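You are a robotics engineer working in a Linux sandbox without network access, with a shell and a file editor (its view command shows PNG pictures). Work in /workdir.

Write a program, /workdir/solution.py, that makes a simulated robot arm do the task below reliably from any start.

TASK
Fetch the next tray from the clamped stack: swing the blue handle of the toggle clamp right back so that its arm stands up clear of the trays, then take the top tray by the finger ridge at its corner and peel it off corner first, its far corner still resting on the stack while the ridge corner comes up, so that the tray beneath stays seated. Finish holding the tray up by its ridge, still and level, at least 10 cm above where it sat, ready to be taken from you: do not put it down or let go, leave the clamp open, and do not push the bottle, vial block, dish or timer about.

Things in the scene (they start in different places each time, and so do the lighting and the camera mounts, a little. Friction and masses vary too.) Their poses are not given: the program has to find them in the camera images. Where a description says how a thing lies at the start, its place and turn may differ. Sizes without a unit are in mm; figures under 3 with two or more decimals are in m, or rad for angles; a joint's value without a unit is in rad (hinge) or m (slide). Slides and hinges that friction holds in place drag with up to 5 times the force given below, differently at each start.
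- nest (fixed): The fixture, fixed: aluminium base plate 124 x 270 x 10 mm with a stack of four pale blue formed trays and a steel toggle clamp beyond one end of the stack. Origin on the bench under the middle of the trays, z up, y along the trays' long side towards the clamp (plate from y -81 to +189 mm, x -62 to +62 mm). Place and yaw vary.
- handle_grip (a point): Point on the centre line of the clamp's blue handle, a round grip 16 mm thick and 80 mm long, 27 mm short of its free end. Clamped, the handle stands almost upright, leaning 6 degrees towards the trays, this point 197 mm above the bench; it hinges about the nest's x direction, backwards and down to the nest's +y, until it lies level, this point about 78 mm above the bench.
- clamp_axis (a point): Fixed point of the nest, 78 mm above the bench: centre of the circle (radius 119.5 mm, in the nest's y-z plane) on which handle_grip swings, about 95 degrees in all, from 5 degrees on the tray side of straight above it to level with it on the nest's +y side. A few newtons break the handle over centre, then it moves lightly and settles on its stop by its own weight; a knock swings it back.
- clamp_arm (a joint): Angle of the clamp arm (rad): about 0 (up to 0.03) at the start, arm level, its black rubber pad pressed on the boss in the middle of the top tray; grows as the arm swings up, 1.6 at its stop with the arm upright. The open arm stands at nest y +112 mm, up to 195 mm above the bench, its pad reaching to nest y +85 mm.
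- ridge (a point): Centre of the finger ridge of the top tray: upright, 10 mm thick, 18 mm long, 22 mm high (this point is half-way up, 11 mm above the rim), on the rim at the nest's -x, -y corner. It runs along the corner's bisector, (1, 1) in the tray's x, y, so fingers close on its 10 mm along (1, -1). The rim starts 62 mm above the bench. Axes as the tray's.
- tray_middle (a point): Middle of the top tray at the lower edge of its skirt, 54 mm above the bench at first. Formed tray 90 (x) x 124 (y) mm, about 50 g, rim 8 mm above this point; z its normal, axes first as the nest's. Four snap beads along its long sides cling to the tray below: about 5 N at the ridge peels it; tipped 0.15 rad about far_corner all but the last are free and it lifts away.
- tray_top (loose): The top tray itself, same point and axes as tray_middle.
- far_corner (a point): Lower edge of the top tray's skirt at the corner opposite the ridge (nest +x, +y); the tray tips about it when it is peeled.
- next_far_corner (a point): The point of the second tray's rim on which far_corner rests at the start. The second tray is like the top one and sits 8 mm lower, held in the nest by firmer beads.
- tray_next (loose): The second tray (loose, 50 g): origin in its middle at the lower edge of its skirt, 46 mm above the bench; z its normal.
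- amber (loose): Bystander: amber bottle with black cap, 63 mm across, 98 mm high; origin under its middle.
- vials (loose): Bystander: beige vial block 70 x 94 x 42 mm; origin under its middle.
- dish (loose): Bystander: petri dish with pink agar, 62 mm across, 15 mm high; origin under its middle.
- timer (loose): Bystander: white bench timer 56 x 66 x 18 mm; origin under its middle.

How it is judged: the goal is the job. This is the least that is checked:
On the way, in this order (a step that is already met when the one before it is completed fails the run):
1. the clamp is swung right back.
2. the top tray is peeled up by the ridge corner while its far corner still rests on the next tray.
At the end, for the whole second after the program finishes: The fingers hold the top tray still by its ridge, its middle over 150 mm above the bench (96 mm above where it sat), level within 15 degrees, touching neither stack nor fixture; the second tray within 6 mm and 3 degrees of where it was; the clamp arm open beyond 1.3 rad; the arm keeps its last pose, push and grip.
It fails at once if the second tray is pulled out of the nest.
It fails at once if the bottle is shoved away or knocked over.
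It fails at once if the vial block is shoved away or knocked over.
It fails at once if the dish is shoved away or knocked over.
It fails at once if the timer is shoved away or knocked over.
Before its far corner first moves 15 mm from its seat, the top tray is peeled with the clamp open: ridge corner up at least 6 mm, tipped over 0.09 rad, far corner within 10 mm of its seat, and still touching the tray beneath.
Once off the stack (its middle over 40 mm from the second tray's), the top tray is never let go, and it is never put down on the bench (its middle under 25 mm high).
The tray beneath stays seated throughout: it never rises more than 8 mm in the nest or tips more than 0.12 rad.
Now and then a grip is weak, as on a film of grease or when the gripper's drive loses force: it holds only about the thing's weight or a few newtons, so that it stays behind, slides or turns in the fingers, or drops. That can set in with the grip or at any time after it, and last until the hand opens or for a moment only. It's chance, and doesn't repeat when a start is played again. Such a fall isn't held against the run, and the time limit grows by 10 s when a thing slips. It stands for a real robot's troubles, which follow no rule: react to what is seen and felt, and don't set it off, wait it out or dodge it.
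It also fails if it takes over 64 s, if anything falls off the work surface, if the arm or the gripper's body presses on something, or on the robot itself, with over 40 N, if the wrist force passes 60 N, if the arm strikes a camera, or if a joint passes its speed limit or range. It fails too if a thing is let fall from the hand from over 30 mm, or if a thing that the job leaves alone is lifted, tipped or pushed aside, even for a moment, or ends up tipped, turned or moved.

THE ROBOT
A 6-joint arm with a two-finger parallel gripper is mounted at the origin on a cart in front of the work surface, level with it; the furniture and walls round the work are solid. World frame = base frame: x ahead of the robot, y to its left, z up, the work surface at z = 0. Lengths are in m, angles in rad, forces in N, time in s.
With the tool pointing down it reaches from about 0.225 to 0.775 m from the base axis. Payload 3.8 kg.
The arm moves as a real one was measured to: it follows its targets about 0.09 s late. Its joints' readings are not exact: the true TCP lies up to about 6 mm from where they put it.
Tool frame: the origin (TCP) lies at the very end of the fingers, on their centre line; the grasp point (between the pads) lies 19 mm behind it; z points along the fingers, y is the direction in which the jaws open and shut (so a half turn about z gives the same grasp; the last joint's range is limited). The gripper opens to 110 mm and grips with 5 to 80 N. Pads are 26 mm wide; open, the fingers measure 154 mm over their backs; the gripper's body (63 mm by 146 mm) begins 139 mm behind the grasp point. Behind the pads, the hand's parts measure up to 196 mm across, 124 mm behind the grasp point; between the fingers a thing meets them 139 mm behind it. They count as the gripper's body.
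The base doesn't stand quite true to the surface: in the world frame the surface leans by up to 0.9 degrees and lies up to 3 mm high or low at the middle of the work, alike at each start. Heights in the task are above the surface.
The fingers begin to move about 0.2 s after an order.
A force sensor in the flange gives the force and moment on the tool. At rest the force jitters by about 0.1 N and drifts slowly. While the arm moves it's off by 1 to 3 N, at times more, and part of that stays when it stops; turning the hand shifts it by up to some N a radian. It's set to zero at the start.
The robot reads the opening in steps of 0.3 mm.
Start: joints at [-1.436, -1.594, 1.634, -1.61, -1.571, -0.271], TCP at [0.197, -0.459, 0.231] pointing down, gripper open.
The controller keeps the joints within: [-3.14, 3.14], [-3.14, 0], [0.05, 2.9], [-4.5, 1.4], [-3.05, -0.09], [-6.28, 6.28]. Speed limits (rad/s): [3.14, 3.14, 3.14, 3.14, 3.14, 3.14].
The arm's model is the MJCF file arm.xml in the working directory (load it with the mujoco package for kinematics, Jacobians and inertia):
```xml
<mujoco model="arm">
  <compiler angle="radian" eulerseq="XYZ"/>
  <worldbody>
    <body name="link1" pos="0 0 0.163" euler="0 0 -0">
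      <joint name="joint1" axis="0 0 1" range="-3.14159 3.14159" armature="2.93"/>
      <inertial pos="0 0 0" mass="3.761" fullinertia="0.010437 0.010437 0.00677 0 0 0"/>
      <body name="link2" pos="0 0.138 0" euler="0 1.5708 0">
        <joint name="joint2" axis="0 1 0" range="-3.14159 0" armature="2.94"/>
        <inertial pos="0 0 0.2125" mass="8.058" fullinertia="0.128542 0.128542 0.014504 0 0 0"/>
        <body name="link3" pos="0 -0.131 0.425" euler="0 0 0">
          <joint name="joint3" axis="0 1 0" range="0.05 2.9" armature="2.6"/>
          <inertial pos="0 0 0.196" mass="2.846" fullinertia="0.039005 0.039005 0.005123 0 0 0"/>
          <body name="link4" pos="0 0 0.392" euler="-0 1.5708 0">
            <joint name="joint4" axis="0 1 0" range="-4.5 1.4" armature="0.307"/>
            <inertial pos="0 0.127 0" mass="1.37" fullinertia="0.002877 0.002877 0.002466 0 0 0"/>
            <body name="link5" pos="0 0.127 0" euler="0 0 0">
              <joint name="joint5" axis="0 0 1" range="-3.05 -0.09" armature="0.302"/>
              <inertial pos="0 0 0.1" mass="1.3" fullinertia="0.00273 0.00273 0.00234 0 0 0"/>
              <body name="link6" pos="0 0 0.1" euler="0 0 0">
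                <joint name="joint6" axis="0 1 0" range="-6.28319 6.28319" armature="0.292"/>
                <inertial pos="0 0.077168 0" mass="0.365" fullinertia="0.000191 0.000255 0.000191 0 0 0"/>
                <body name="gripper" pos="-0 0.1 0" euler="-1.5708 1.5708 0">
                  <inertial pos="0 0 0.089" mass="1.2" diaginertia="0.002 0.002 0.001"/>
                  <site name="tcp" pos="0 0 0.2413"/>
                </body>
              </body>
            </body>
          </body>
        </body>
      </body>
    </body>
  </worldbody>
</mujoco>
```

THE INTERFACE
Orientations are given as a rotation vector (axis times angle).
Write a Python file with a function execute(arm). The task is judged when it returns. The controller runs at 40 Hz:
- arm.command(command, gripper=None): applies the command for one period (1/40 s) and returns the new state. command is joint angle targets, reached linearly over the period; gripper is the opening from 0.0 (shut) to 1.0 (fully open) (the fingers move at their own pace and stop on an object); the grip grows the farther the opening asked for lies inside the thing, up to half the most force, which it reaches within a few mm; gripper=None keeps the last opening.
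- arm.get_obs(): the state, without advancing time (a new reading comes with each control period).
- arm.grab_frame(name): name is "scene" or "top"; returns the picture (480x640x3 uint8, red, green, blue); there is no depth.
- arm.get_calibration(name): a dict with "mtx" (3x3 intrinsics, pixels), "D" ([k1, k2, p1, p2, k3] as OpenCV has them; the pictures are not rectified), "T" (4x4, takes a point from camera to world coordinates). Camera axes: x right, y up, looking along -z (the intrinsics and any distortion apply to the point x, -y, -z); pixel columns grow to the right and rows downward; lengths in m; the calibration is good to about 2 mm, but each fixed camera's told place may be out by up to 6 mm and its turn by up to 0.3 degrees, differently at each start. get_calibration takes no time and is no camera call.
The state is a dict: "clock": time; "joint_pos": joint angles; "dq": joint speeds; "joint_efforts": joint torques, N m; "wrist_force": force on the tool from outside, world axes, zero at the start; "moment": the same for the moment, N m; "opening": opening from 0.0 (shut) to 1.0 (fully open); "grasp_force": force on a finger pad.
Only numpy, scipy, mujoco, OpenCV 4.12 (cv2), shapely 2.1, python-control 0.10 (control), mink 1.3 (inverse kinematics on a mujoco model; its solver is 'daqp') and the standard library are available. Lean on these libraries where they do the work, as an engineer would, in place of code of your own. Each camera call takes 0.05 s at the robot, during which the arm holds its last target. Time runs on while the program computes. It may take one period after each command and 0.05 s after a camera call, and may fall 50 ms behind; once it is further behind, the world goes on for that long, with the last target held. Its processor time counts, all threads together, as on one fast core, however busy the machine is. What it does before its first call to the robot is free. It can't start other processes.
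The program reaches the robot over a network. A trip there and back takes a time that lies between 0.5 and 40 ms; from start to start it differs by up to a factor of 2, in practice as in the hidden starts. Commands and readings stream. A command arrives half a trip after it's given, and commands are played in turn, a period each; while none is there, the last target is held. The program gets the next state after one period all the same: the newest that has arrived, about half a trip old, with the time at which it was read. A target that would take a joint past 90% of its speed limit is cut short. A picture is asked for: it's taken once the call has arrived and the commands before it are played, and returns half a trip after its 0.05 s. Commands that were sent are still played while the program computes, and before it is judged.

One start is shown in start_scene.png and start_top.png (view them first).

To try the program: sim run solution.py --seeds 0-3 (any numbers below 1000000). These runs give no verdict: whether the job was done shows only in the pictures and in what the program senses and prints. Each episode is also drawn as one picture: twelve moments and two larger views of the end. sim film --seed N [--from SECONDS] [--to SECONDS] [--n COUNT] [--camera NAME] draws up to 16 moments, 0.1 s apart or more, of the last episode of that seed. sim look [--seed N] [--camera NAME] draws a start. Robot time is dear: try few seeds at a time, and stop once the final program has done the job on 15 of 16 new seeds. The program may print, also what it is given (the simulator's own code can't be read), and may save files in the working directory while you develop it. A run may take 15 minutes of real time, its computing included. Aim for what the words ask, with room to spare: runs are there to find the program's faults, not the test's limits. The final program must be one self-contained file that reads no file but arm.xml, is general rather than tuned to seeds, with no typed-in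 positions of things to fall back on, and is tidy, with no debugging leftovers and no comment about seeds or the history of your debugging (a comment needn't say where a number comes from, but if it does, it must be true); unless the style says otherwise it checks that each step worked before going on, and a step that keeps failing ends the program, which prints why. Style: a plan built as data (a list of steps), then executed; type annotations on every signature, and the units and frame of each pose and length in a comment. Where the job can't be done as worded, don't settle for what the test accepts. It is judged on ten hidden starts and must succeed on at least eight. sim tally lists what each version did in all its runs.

```bash
cd /workdir && ls -la && cat arm.xml && sim --help; which sim; python -V; nproc
```

View /workdir/start_scene.png

View /workdir/start_top.png

```text
total 784
drwxr-xr-x  3 agent agent   4096 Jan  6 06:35 .
drwxr-xr-x 23 root  root    4096 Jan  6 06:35 ..
-rw-r--r--  1 agent agent   1907 Jan  1  1970 arm.xml
drwxr-xr-x  2 agent agent   4096 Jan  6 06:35 pics
-rw-r--r--  1 agent agent 441822 Jan  1  1970 start_scene.png
-rw-r--r--  1 agent agent 340695 Jan  1  1970 start_top.png
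<mujoco model="arm">
  <compiler angle="radian" eulerseq="XYZ"/>
  <worldbody>
    <body name="link1" pos="0 0 0.163" euler="0 0 -0">
      <joint name="joint1" axis="0 0 1" range="-3.14159 3.14159" armature="2.93"/>
      <inertial pos="0 0 0" mass="3.761" fullinertia="0.010437 0.010437 0.00677 0 0 0"/>
      <body name="link2" pos="0 0.138 0" euler="0 1.5708 0">
        <joint name="joint2" axis="0 1 0" range="-3.14159 0" armature="2.94"/>
        <inertial pos="0 0 0.2125" mass="8.058" fullinertia="0.128542 0.128542 0.014504 0 0 0"/>
        <body name="link3" pos="0 -0.131 0.425" euler="0 0 0">
          <joint name="joint3" axis="0 1 0" range="0.05 2.9" armature="2.6"/>
          <inertial pos="0 0 0.196" mass="2.846" fullinertia="0.039005 0.039005 0.005123 0 0 0"/>
          <body name="link4" pos="0 0 0.392" euler="-0 1.5708 0">
            <joint name="joint4" axis="0 1 0" range="-4.5 1.4" armature="0.307"/>
            <inertial pos="0 0.127 0" mass="1.37" fullinertia="0.002877 0.002877 0.002466 0 0 0"/>
            <body name="link5" pos="0 0.127 0" euler="0 0 0">
              <joint name="joint5" axis="0 0 1" range="-3.05 -0.09" armature="0.302"/>
              <inertial pos="0 0 0.1" mass="1.3" fullinertia="0.00273 0.00273 0.00234 0 0 0"/>
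              <body name="link6" pos="0 0 0.1" euler="0 0 0">
                <joint name="joint6" axis="0 1 0" range="-6.28319 6.28319" armature="0.292"/>
                <inertial pos="0 0.077168 0" mass="0.365" fullinertia="0.000191 0.000255 0.000191 0 0 0"/>
                <body name="gripper" pos="-0 0.1 0" euler="-1.5708 1.5708 0">
                  <inertial pos="0 0 0.089" mass="1.2" diaginertia="0.002 0.002 0.001"/>
                  <site name="tcp" pos="0 0 0.2413"/>
                </body>
              </body>
            </body>
          </body>
        </body>
      </body>
    </body>
  </worldbody>
</mujoco>usage: sim [-h] {run,look,film,tally} ...

positional arguments:
  {run,look,film,tally}

options:
  -h, --help            show this help message and exit
/bin/sim
Python 3.13.15
4
```

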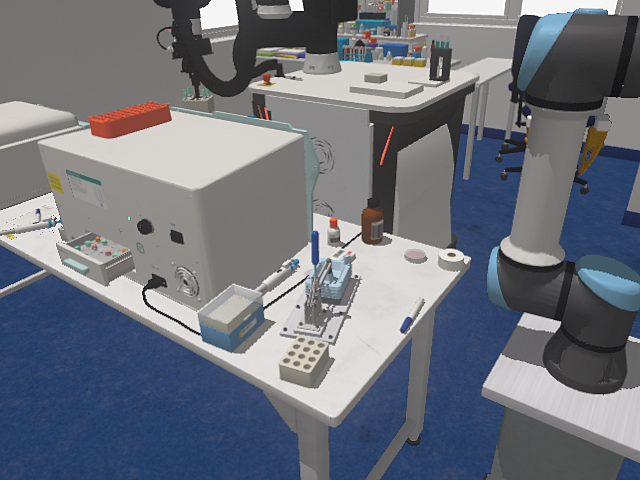

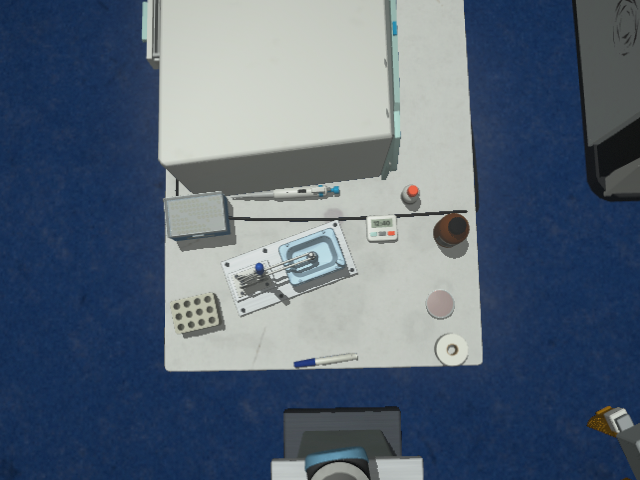

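```bash
cd /workdir && sim run --help; sim look --help; sim film --help; sim tally; ls pics; python -c "
import cv2
for n,(x0,y0,x1,y1) in dict(top=(210,200,380,330),scene=(260,220,380,350)).items():
    im=cv2.imread(f'start_{n}.png')[y0:y1,x0:x1]
    cv2.imwrite(f'/tmp/z_{n}.png',cv2.resize(im,None,fx=7,fy=7,interpolation=cv2.INTER_CUBIC))
"
```

View /tmp/z_top.png

View /tmp/z_scene.png

```text
usage: sim run [-h] [--seeds SEEDS] [--film] program

positional arguments:
  program

options:
  -h, --help     show this help message and exit
  --seeds SEEDS
  --film
usage: sim look [-h] [--seed SEED] [--camera CAMERA]

options:
  -h, --help       show this help message and exit
  --seed SEED
  --camera CAMERA
usage: sim film [-h] [--seed SEED] [--from START] [--to STOP] [--n N]
                [--camera CAMERA]

options:
  -h, --help       show this help message and exit
  --seed SEED
  --from START
  --to STOP
  --n N
  --camera CAMERA
no runs yet
```

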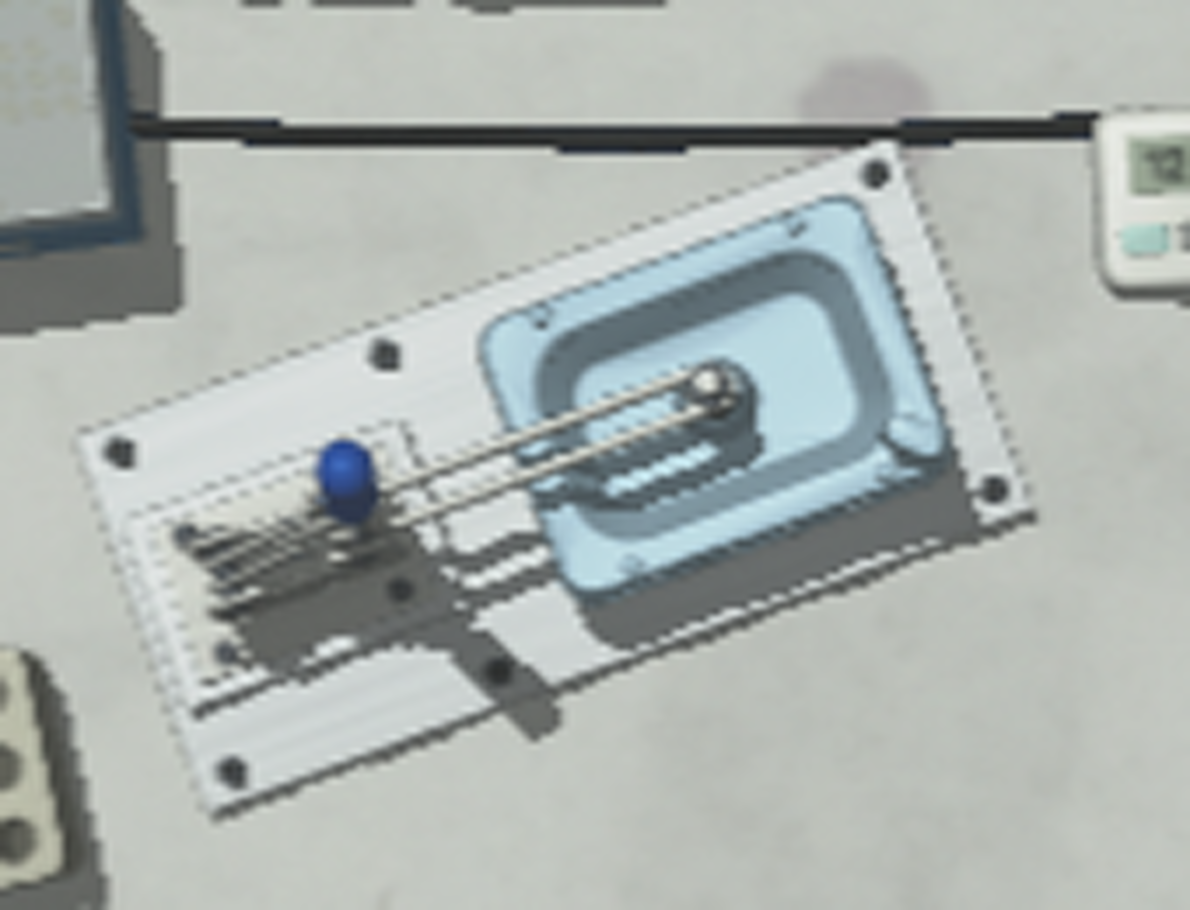

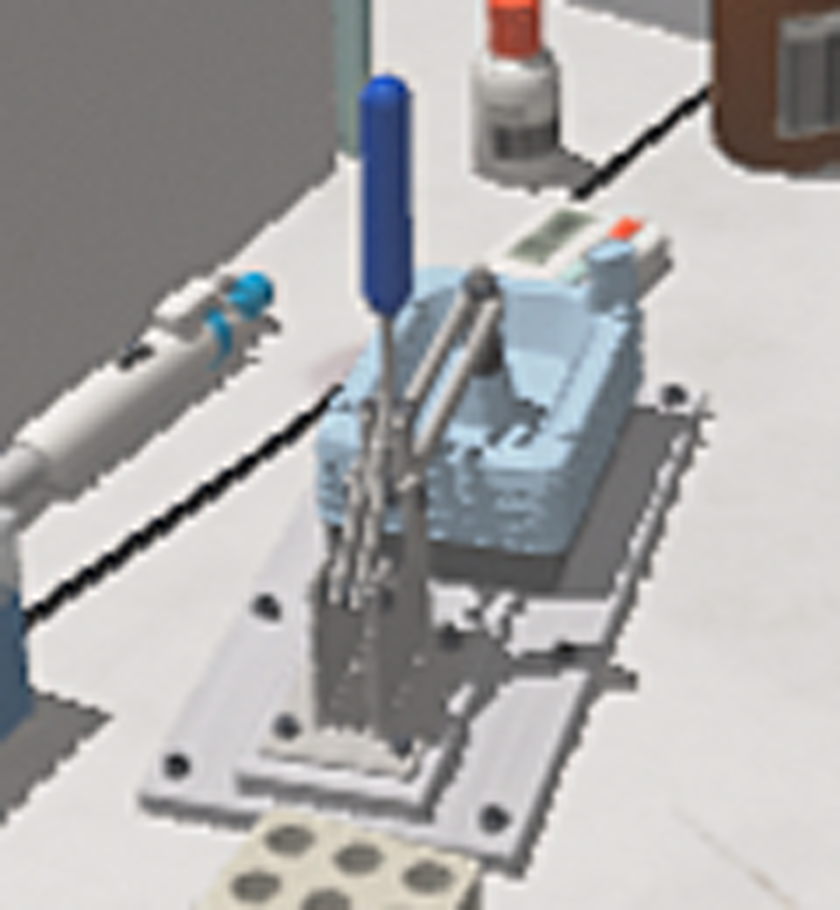

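```bash
cd /workdir && mkdir -p dev && cat > dev/probe.py <<'E'
import numpy as np, pickle, time, os
def execute(arm):
    d={}
    for n in ("top","scene"):
        d[n]=arm.grab_frame(n); d[n+"_cal"]=arm.get_calibration(n)
        d[n+"2"]=arm.grab_frame(n)
        print(n,d[n+"_cal"])
    print(arm.get_obs())
    k=len([f for f in os.listdir("dev") if f.startswith("probe_")])
    pickle.dump(d,open(f"dev/probe_{time.time():.3f}.pkl","wb"))
E
time sim run dev/probe.py --seeds 0-1; sim look --seed 2; sim look --seed 2 --camera foo; ls pics dev
```

```text
seed 0: ran (1.66 s)
  peaks (forces smoothed over 0.04 s; joint_speed as a share of its limit): {'wrist_N': 0.05, 'joint_speed': 0.0}
  printed:
    top {'mtx': array([[679.1722877 ,   0.        , 318.84667922],
           [  0.        , 679.1722877 , 233.50756539],
           [  0.        ,   0.        ,   1.        ]]), 'D': array([-0.06307335,  0.        ,  0.        ,  0.        ,  0.        ]), 'T': array([[ 0.00267345,  0.99462878, -0.10347191,  0.46616312],
           [-0.99997061,  0.00191548, -0.00742409,  0.03851917],
           [-0.00718602,  0.10348872,  0.99460467,  1.44522954],
           [ 0.        ,  0.        ,  0.        ,  1.        ]])}
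    scene {'mtx': array([[498.20997052,   0.        , 324.85069947],
           [  0.        , 498.20997052, 239.28445722],
           [  0.        ,   0.        ,   1.        ]]), 'D': array([-0.02082446,  0.        ,  0.        ,  0.        ,  0.        ]), 'T': array([[-0.82218907,  0.25356114, -0.50961935, -0.03975689],
           [-0.56839796, -0.41366302,  0.71120086,  0.86541559],
           [-0.03047778,  0.87440817,  0.48423285,  0.70969934],
           [ 0.        ,  0.        ,  0.        ,  1.        ]])}
    {'clock': 0.3417, 'joint_pos': array([-1.436304, -1.594296,  1.6338  , -1.610304, -1.5708  , -0.271296]), 'dq': array([-8.45579365e-04, -5.07480843e-05,  7.10590918e-04, -5.04340324e-04,
            1.45626693e-05, -1.09141072e-03]), 'joint_efforts': array([ -0.25150047, -23.36979819, -24.57536117,  -2.83426251,
            -0.05205169,  -0.03981377]), 'wrist_force': array([-0.07973577, -0.00531485,  0.09337836]), 'moment': array([-0.00333408, -0.00559465,  0.00593424]), 'grasp_force': 0.0, 'opening': 0.9996470588235294}
seed 1: ran (1.66 s)
  peaks (forces smoothed over 0.04 s; joint_speed as a share of its limit): {'wrist_N': 0.05, 'joint_speed': 0.0}
  printed:
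    top {'mtx': array([[679.1722877 ,   0.        , 318.84667922],
           [  0.        , 679.1722877 , 233.50756539],
           [  0.        ,   0.        ,   1.        ]]), 'D': array([-0.06307335,  0.        ,  0.        ,  0.        ,  0.        ]), 'T': array([[-0.01926801,  0.99669219, -0.07895201,  0.4659519 ],
           [-0.99980668, -0.019517  , -0.00238325,  0.02786922],
           [-0.00391628,  0.07889083,  0.99687557,  1.44064949],
           [ 0.        ,  0.        ,  0.        ,  1.        ]])}
    scene {'mtx': array([[498.20997052,   0.        , 324.85069947],
           [  0.        , 498.20997052, 239.28445722],
           [  0.        ,   0.        ,   1.        ]]), 'D': array([-0.02082446,  0.        ,  0.        ,  0.        ,  0.        ]), 'T': array([[-0.79917091,  0.28392223, -0.52982451, -0.02359347],
           [-0.60097649, -0.39553995,  0.69453251,  0.88377555],
           [-0.01237354,  0.87346226,  0.48673461,  0.71257802],
           [ 0.        ,  0.        ,  0.        ,  1.        ]])}
    {'clock': 0.3417, 'joint_pos': array([-1.436292, -1.594308,  1.6338  , -1.610304, -1.5708  , -0.271296]), 'dq': array([ 2.03972187e-04,  2.15419034e-04,  6.73540985e-05,  2.58167971e-04,
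           -4.44100757e-05, -5.36343983e-05]), 'joint_efforts': array([ -0.20607126, -23.21487631, -24.64102002,  -2.78800188,
            -0.02699058,   0.07858787]), 'wrist_force': array([ 0.17777244, -0.17293559,  0.15474802]), 'moment': array([1.21387933e-04, 1.44065269e-03, 6.44023802e-05]), 'grasp_force': 0.0, 'opening': 0.9996470588235294}
2 run
picture: /workdir/pics/look_1.png
dev:
probe.py
probe_1799217336.296.pkl
probe_1799217336.344.pkl

pics:
look_1.png

real	0m6.003s
user	0m0.025s
sys	0m0.004s
refused: cameras: scene, top
```

View /workdir/pics/look_1.png

```bash
cd /workdir && for s in 3 4 5 6 7 8 9 10 11 12 13 14; do sim look --seed $s --camera top; done; python -c "
import cv2;print(cv2.imread('pics/look_1.png').shape,cv2.imread('pics/look_2.png').shape)"; sim tally
```

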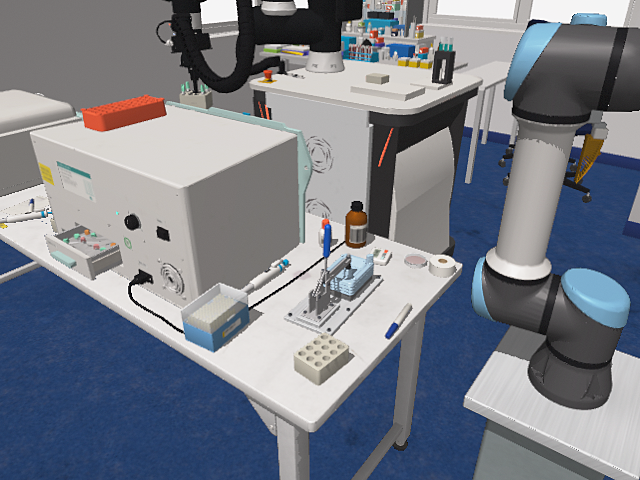

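```text
picture: /workdir/pics/look_3.png
picture: /workdir/pics/look_4.png
picture: /workdir/pics/look_5.png
picture: /workdir/pics/look_6.png
picture: /workdir/pics/look_7.png
picture: /workdir/pics/look_8.png
picture: /workdir/pics/look_9.png
picture: /workdir/pics/look_10.png
picture: /workdir/pics/look_11.png
picture: /workdir/pics/look_12.png
picture: /workdir/pics/look_13.png
picture: /workdir/pics/look_14.png
version 1, dev/probe.py: 2 runs, on seeds 0-1; peak wrist force 0 N, highest fall 0 mm, largest shift of a thing to be left alone 0 mm
The program as it stands hasn't run.
[ WARN:0@0.019] global loadsave.cpp:275 findDecoder imread_('pics/look_2.png'): can't open/read file: check file path/integrity
Traceback (most recent call last):
  File "<string>", line 2, in <module>
    import cv2;print(cv2.imread('pics/look_1.png').shape,cv2.imread('pics/look_2.png').shape)
                                                         ^^^^^^^^^^^^^^^^^^^^^^^^^^^^^^^^^^^
AttributeError: 'NoneType' object has no attribute 'shape'
```

```bash
cd /workdir && python -c "
import cv2,numpy as np
ims=[cv2.imread(f'pics/look_{i}.png') for i in range(3,15)]
print(ims[0].shape)
ims=[cv2.resize(i[140:420,140:510],None,fx=1.3,fy=1.3,interpolation=cv2.INTER_CUBIC) for i in ims]
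cv2.imwrite('/tmp/t.png',np.vstack([np.hstack(ims[i:i+4]) for i in (0,4,8)]))"
```

View /tmp/t.png

```text
(480, 640, 3)
```

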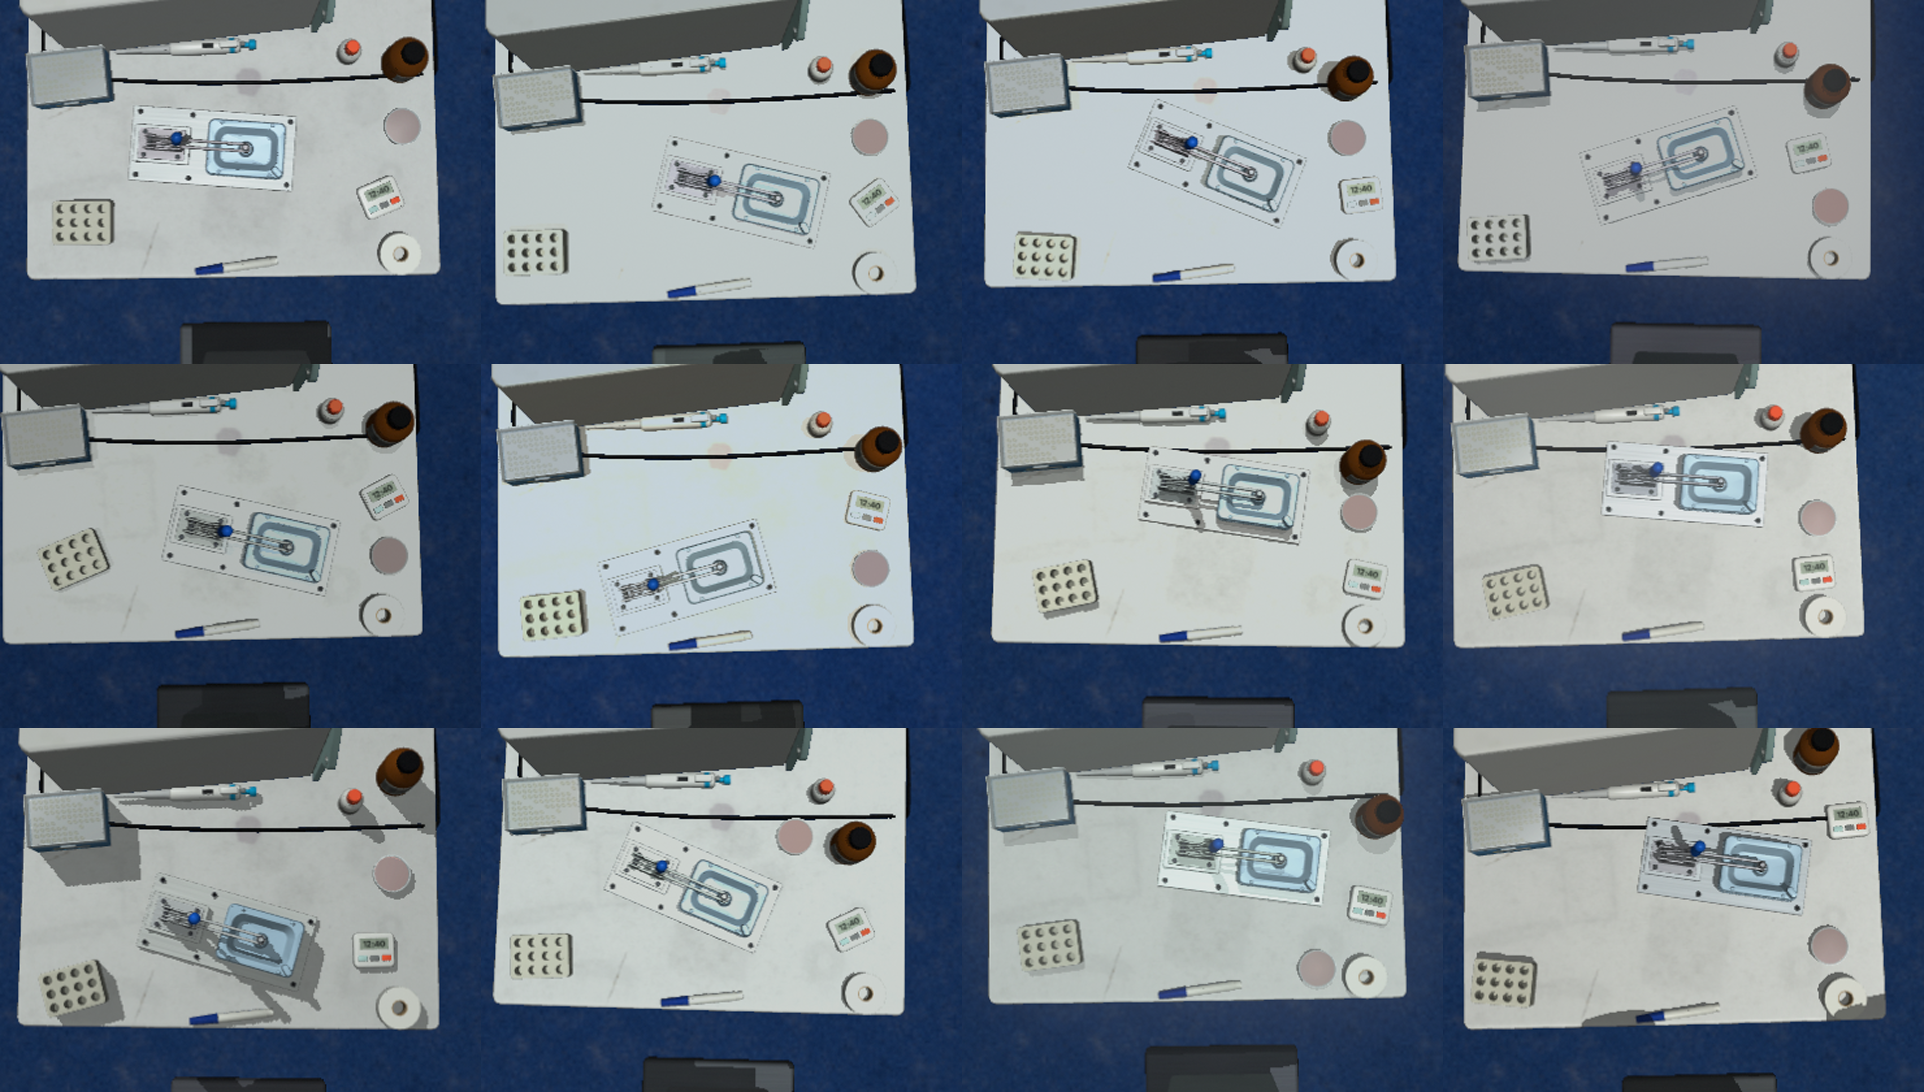

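```bash
cd /workdir && cat > dev/common.py <<'E'
import numpy as np, cv2, pickle, glob
def proj(cal,P):
    P=np.asarray(P,float); T=cal['T']; c=(P-T[:3,3])@T[:3,:3]
    x=c[...,0]/-c[...,2]; y=-c[...,1]/-c[...,2]
    r2=x*x+y*y; k=cal['D']; f=1+k[0]*r2+k[1]*r2*r2
    K=cal['mtx']; return np.stack([K[0,0]*x*f+K[0,2],K[1,1]*y*f+K[1,2]],-1)
def ray(cal,uv):
    p=cv2.undistortPoints(np.asarray(uv,float).reshape(-1,1,2),cal['mtx'],cal['D']).reshape(-1,2)
    d=np.c_[p[:,0],-p[:,1],-np.ones(len(p))]@cal['T'][:3,:3].T
    return cal['T'][:3,3],d
def back(cal,uv,z):
    o,d=ray(cal,uv); return o+d*((z-o[2])/d[:,2])[:,None]
E
cat > dev/m1.py <<'E'
import sys; sys.path.insert(0,'dev')
from common import *
for k,f in enumerate(sorted(glob.glob('dev/probe_*.pkl'))):
    d=pickle.load(open(f,'rb'))
    print('noise',np.std(d['top'].astype(float)-d['top2']))
    g=cv2.cvtColor(d['top'],cv2.COLOR_RGB2GRAY)
    bh=cv2.morphologyEx(g,cv2.MORPH_BLACKHAT,cv2.getStructuringElement(cv2.MORPH_ELLIPSE,(9,9)))
    cv2.imwrite(f'/tmp/p{k}.png',np.hstack([cv2.resize(d['top'][180:360,200:420,::-1],None,fx=4,fy=4,interpolation=cv2.INTER_CUBIC),cv2.resize(d['scene'][200:380,230:450,::-1],None,fx=4,fy=4,interpolation=cv2.INTER_CUBIC)]))
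cv2.imwrite('/tmp/t.png',np.vstack([cv2.imread('/tmp/p0.png'),cv2.imread('/tmp/p1.png')]))
E
python dev/m1.py
```

View /tmp/t.png

```text
noise 0.8666117401079464
noise 0.8576200503141744
```

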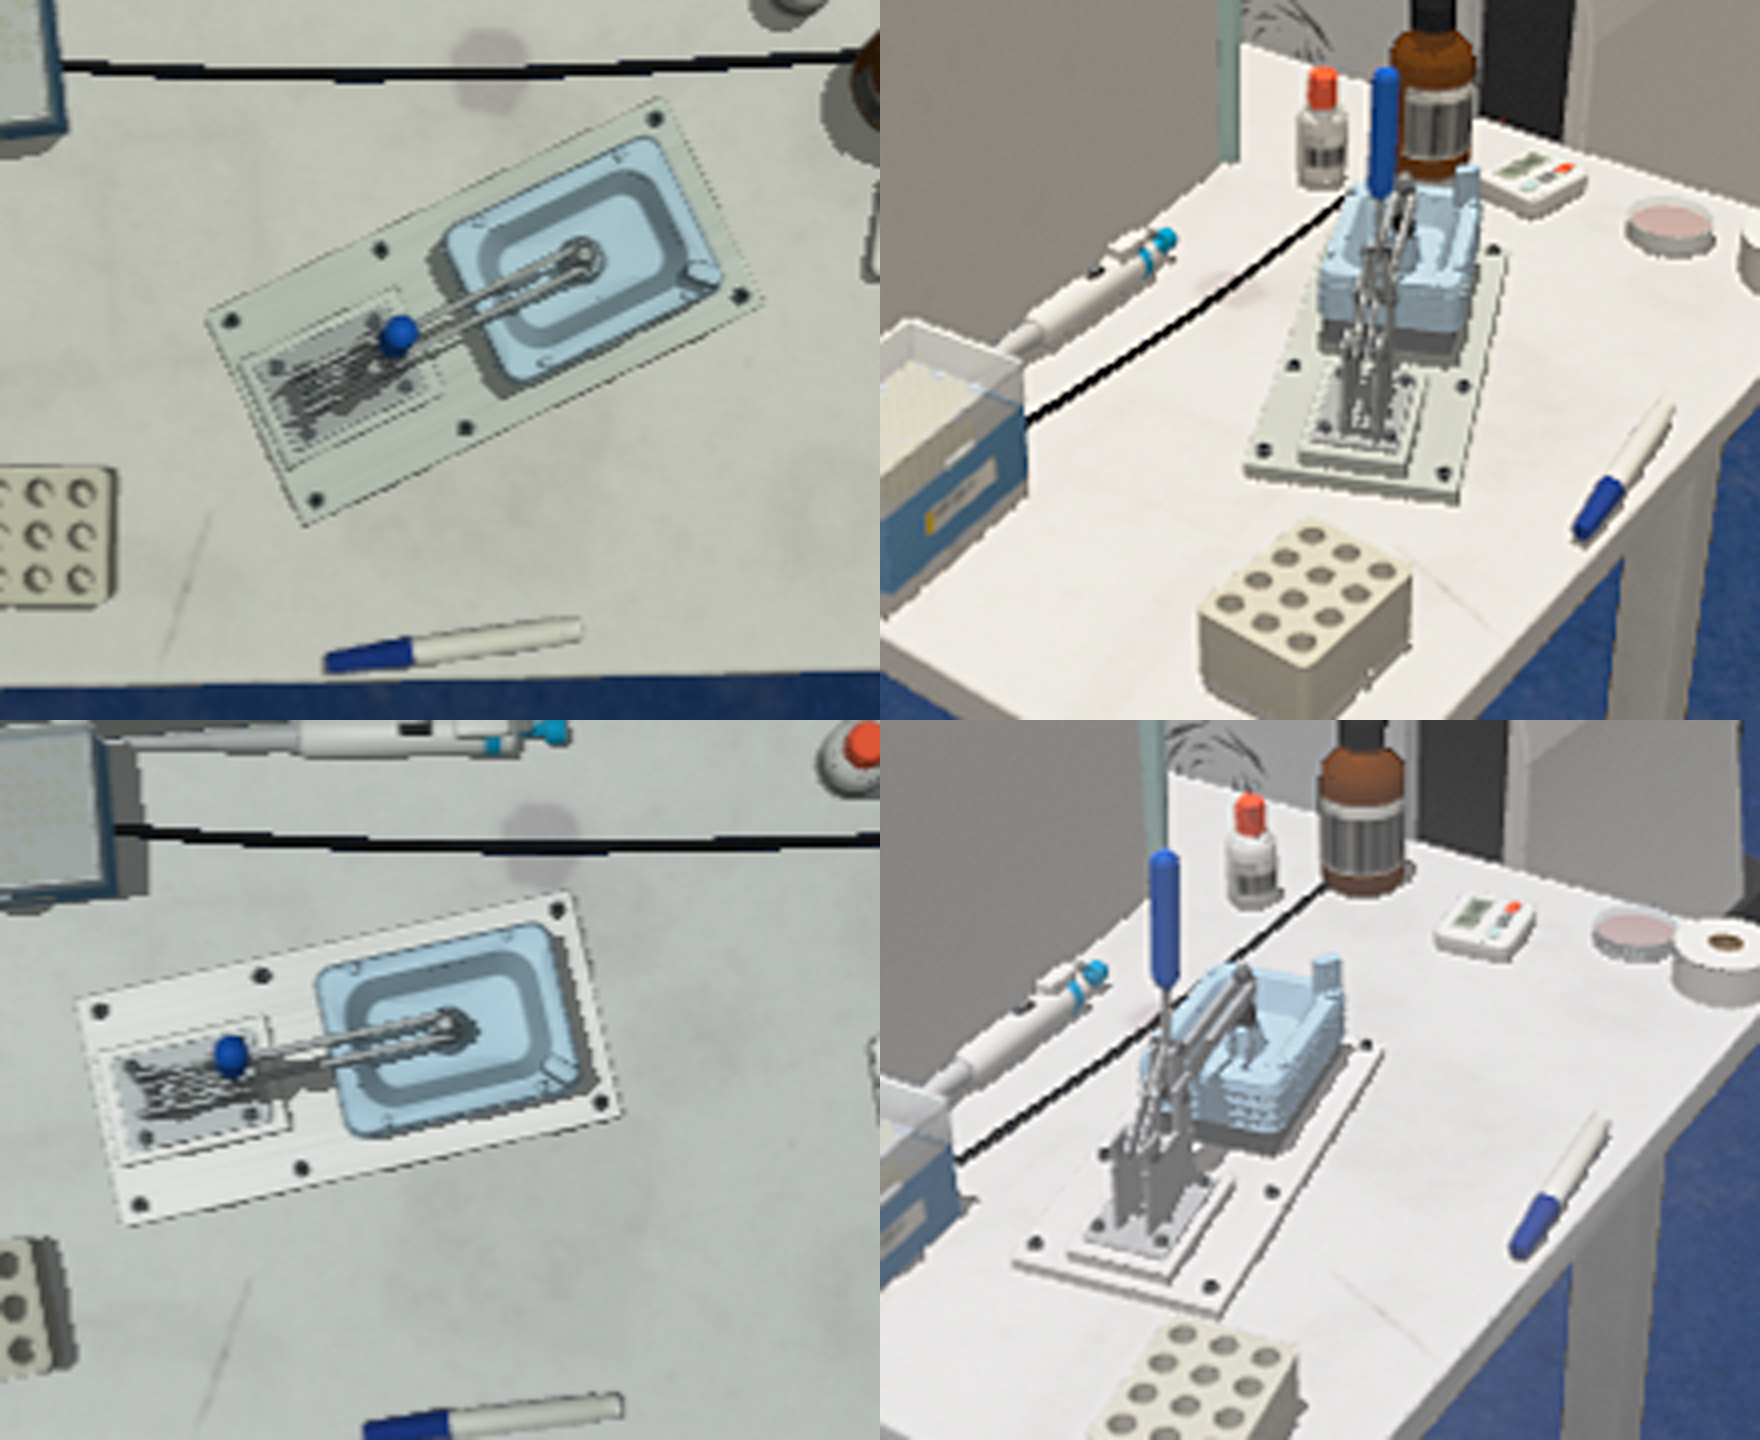

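```bash
cd /workdir && cat > dev/m2.py <<'E'
import sys; sys.path.insert(0,'dev')
from common import *
np.set_printoptions(precision=1,suppress=True)
S=[[(655,118),(741,296),(380,249),(465,428),(231,320),(316,500)],[(558,189),(601,381),(262,255),(301,448),(100,291),(140,484)]]
C=[[(558,98),(762,302),(206,315),(305,526)],[]]
H=[((1385,68),(1383,198)),((1164,130),(1165,270))]
R=[(1467,168),(1326,238)]
out=[]
for k,f in enumerate(sorted(glob.glob('dev/probe_*.pkl'))):
    d=pickle.load(open(f,'rb')); cal=d['top_cal']
    g=cv2.cvtColor(d['top'],cv2.COLOR_RGB2GRAY)
    bh=cv2.morphologyEx(g,cv2.MORPH_BLACKHAT,cv2.getStructuringElement(cv2.MORPH_ELLIPSE,(9,9))).astype(float)
    uv=(np.array(S[k])+.5)/4-.5+[200,180]
    for i,p in enumerate(uv):
        x,y=np.round(p).astype(int); w=np.clip(bh[y-3:y+4,x-3:x+4]-30,0,None); yy,xx=np.mgrid[y-3:y+4,x-3:x+4]
        uv[i]=(w*xx).sum()/w.sum(),(w*yy).sum()/w.sum()
    P=back(cal,uv,0.011)
    ey=(P[4]+P[5]-P[0]-P[1]); ey/=np.linalg.norm(ey); ex=np.cross(ey,[0,0,1])
    o=P[[0,1,4,5]].mean(0)-0.054*ey; o[2]=0
    Rm=np.c_[ex,ey,[0,0,1]]
    print(o*1e3,np.degrees(np.arctan2(ex[1],ex[0])));print((P-o)@Rm*1e3)
    # rectified at several heights
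    row=[]
    for z in (0.01,0.062,0.084,0.216):
        xs,ys=np.meshgrid(np.arange(-70,70,.25),np.arange(200,-90,-.25))
        W=np.stack([xs,ys,0*xs+z*1e3],-1)/1e3@Rm.T+o
        m=proj(cal,W).astype(np.float32)
        im=cv2.remap(d['top'][...,::-1],m[...,0],m[...,1],cv2.INTER_CUBIC)
        for x in range(-60,70,20): im[::4,(x+70)*4]=(0,0,255)
        for y in range(-80,200,20): im[(200-y)*4,::4]=(0,0,255)
        row.append(im)
    cv2.imwrite(f'/tmp/r{k}.png',np.hstack([row[1],row[2],row[3]]))
    sc=d['scene_cal']
    for p,z in ((H[k][0],.224),(H[k][1],.144),(R[k],.084)):
        u=(np.array(p)-[880,0]+.5)/4-.5+[230,200]
        print('scene',(back(sc,u,z)-o)@Rm*1e3)
E
python dev/m2.py
```

View /tmp/r1.png

```text
[552.4 -21.7   0. ] 24.462154111189903
[[ 52.1 -70.1  11. ]
 [-52.1 -69.7  11. ]
 [ 52.   90.9  11. ]
 [-52.1  90.8  11. ]
 [ 52.2 178.   11. ]
 [-52.2 177.8  11. ]]
scene [[  1.4  95.1 224. ]]
scene [[  0.4  99.1 144. ]]
scene [[-30.3 -50.7  84. ]]
[562.8  63.9   0. ] 12.678220397112641
[[ 52.2 -70.4  11. ]
 [-52.2 -70.1  11. ]
 [ 52.   90.4  11. ]
 [-52.1  91.1  11. ]
 [ 52.3 178.1  11. ]
 [-52.3 178.4  11. ]]
scene [[-10.7  94.  224. ]]
scene [[-10.9 103.4 144. ]]
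scene [[-45.5 -47.8  84. ]]
```

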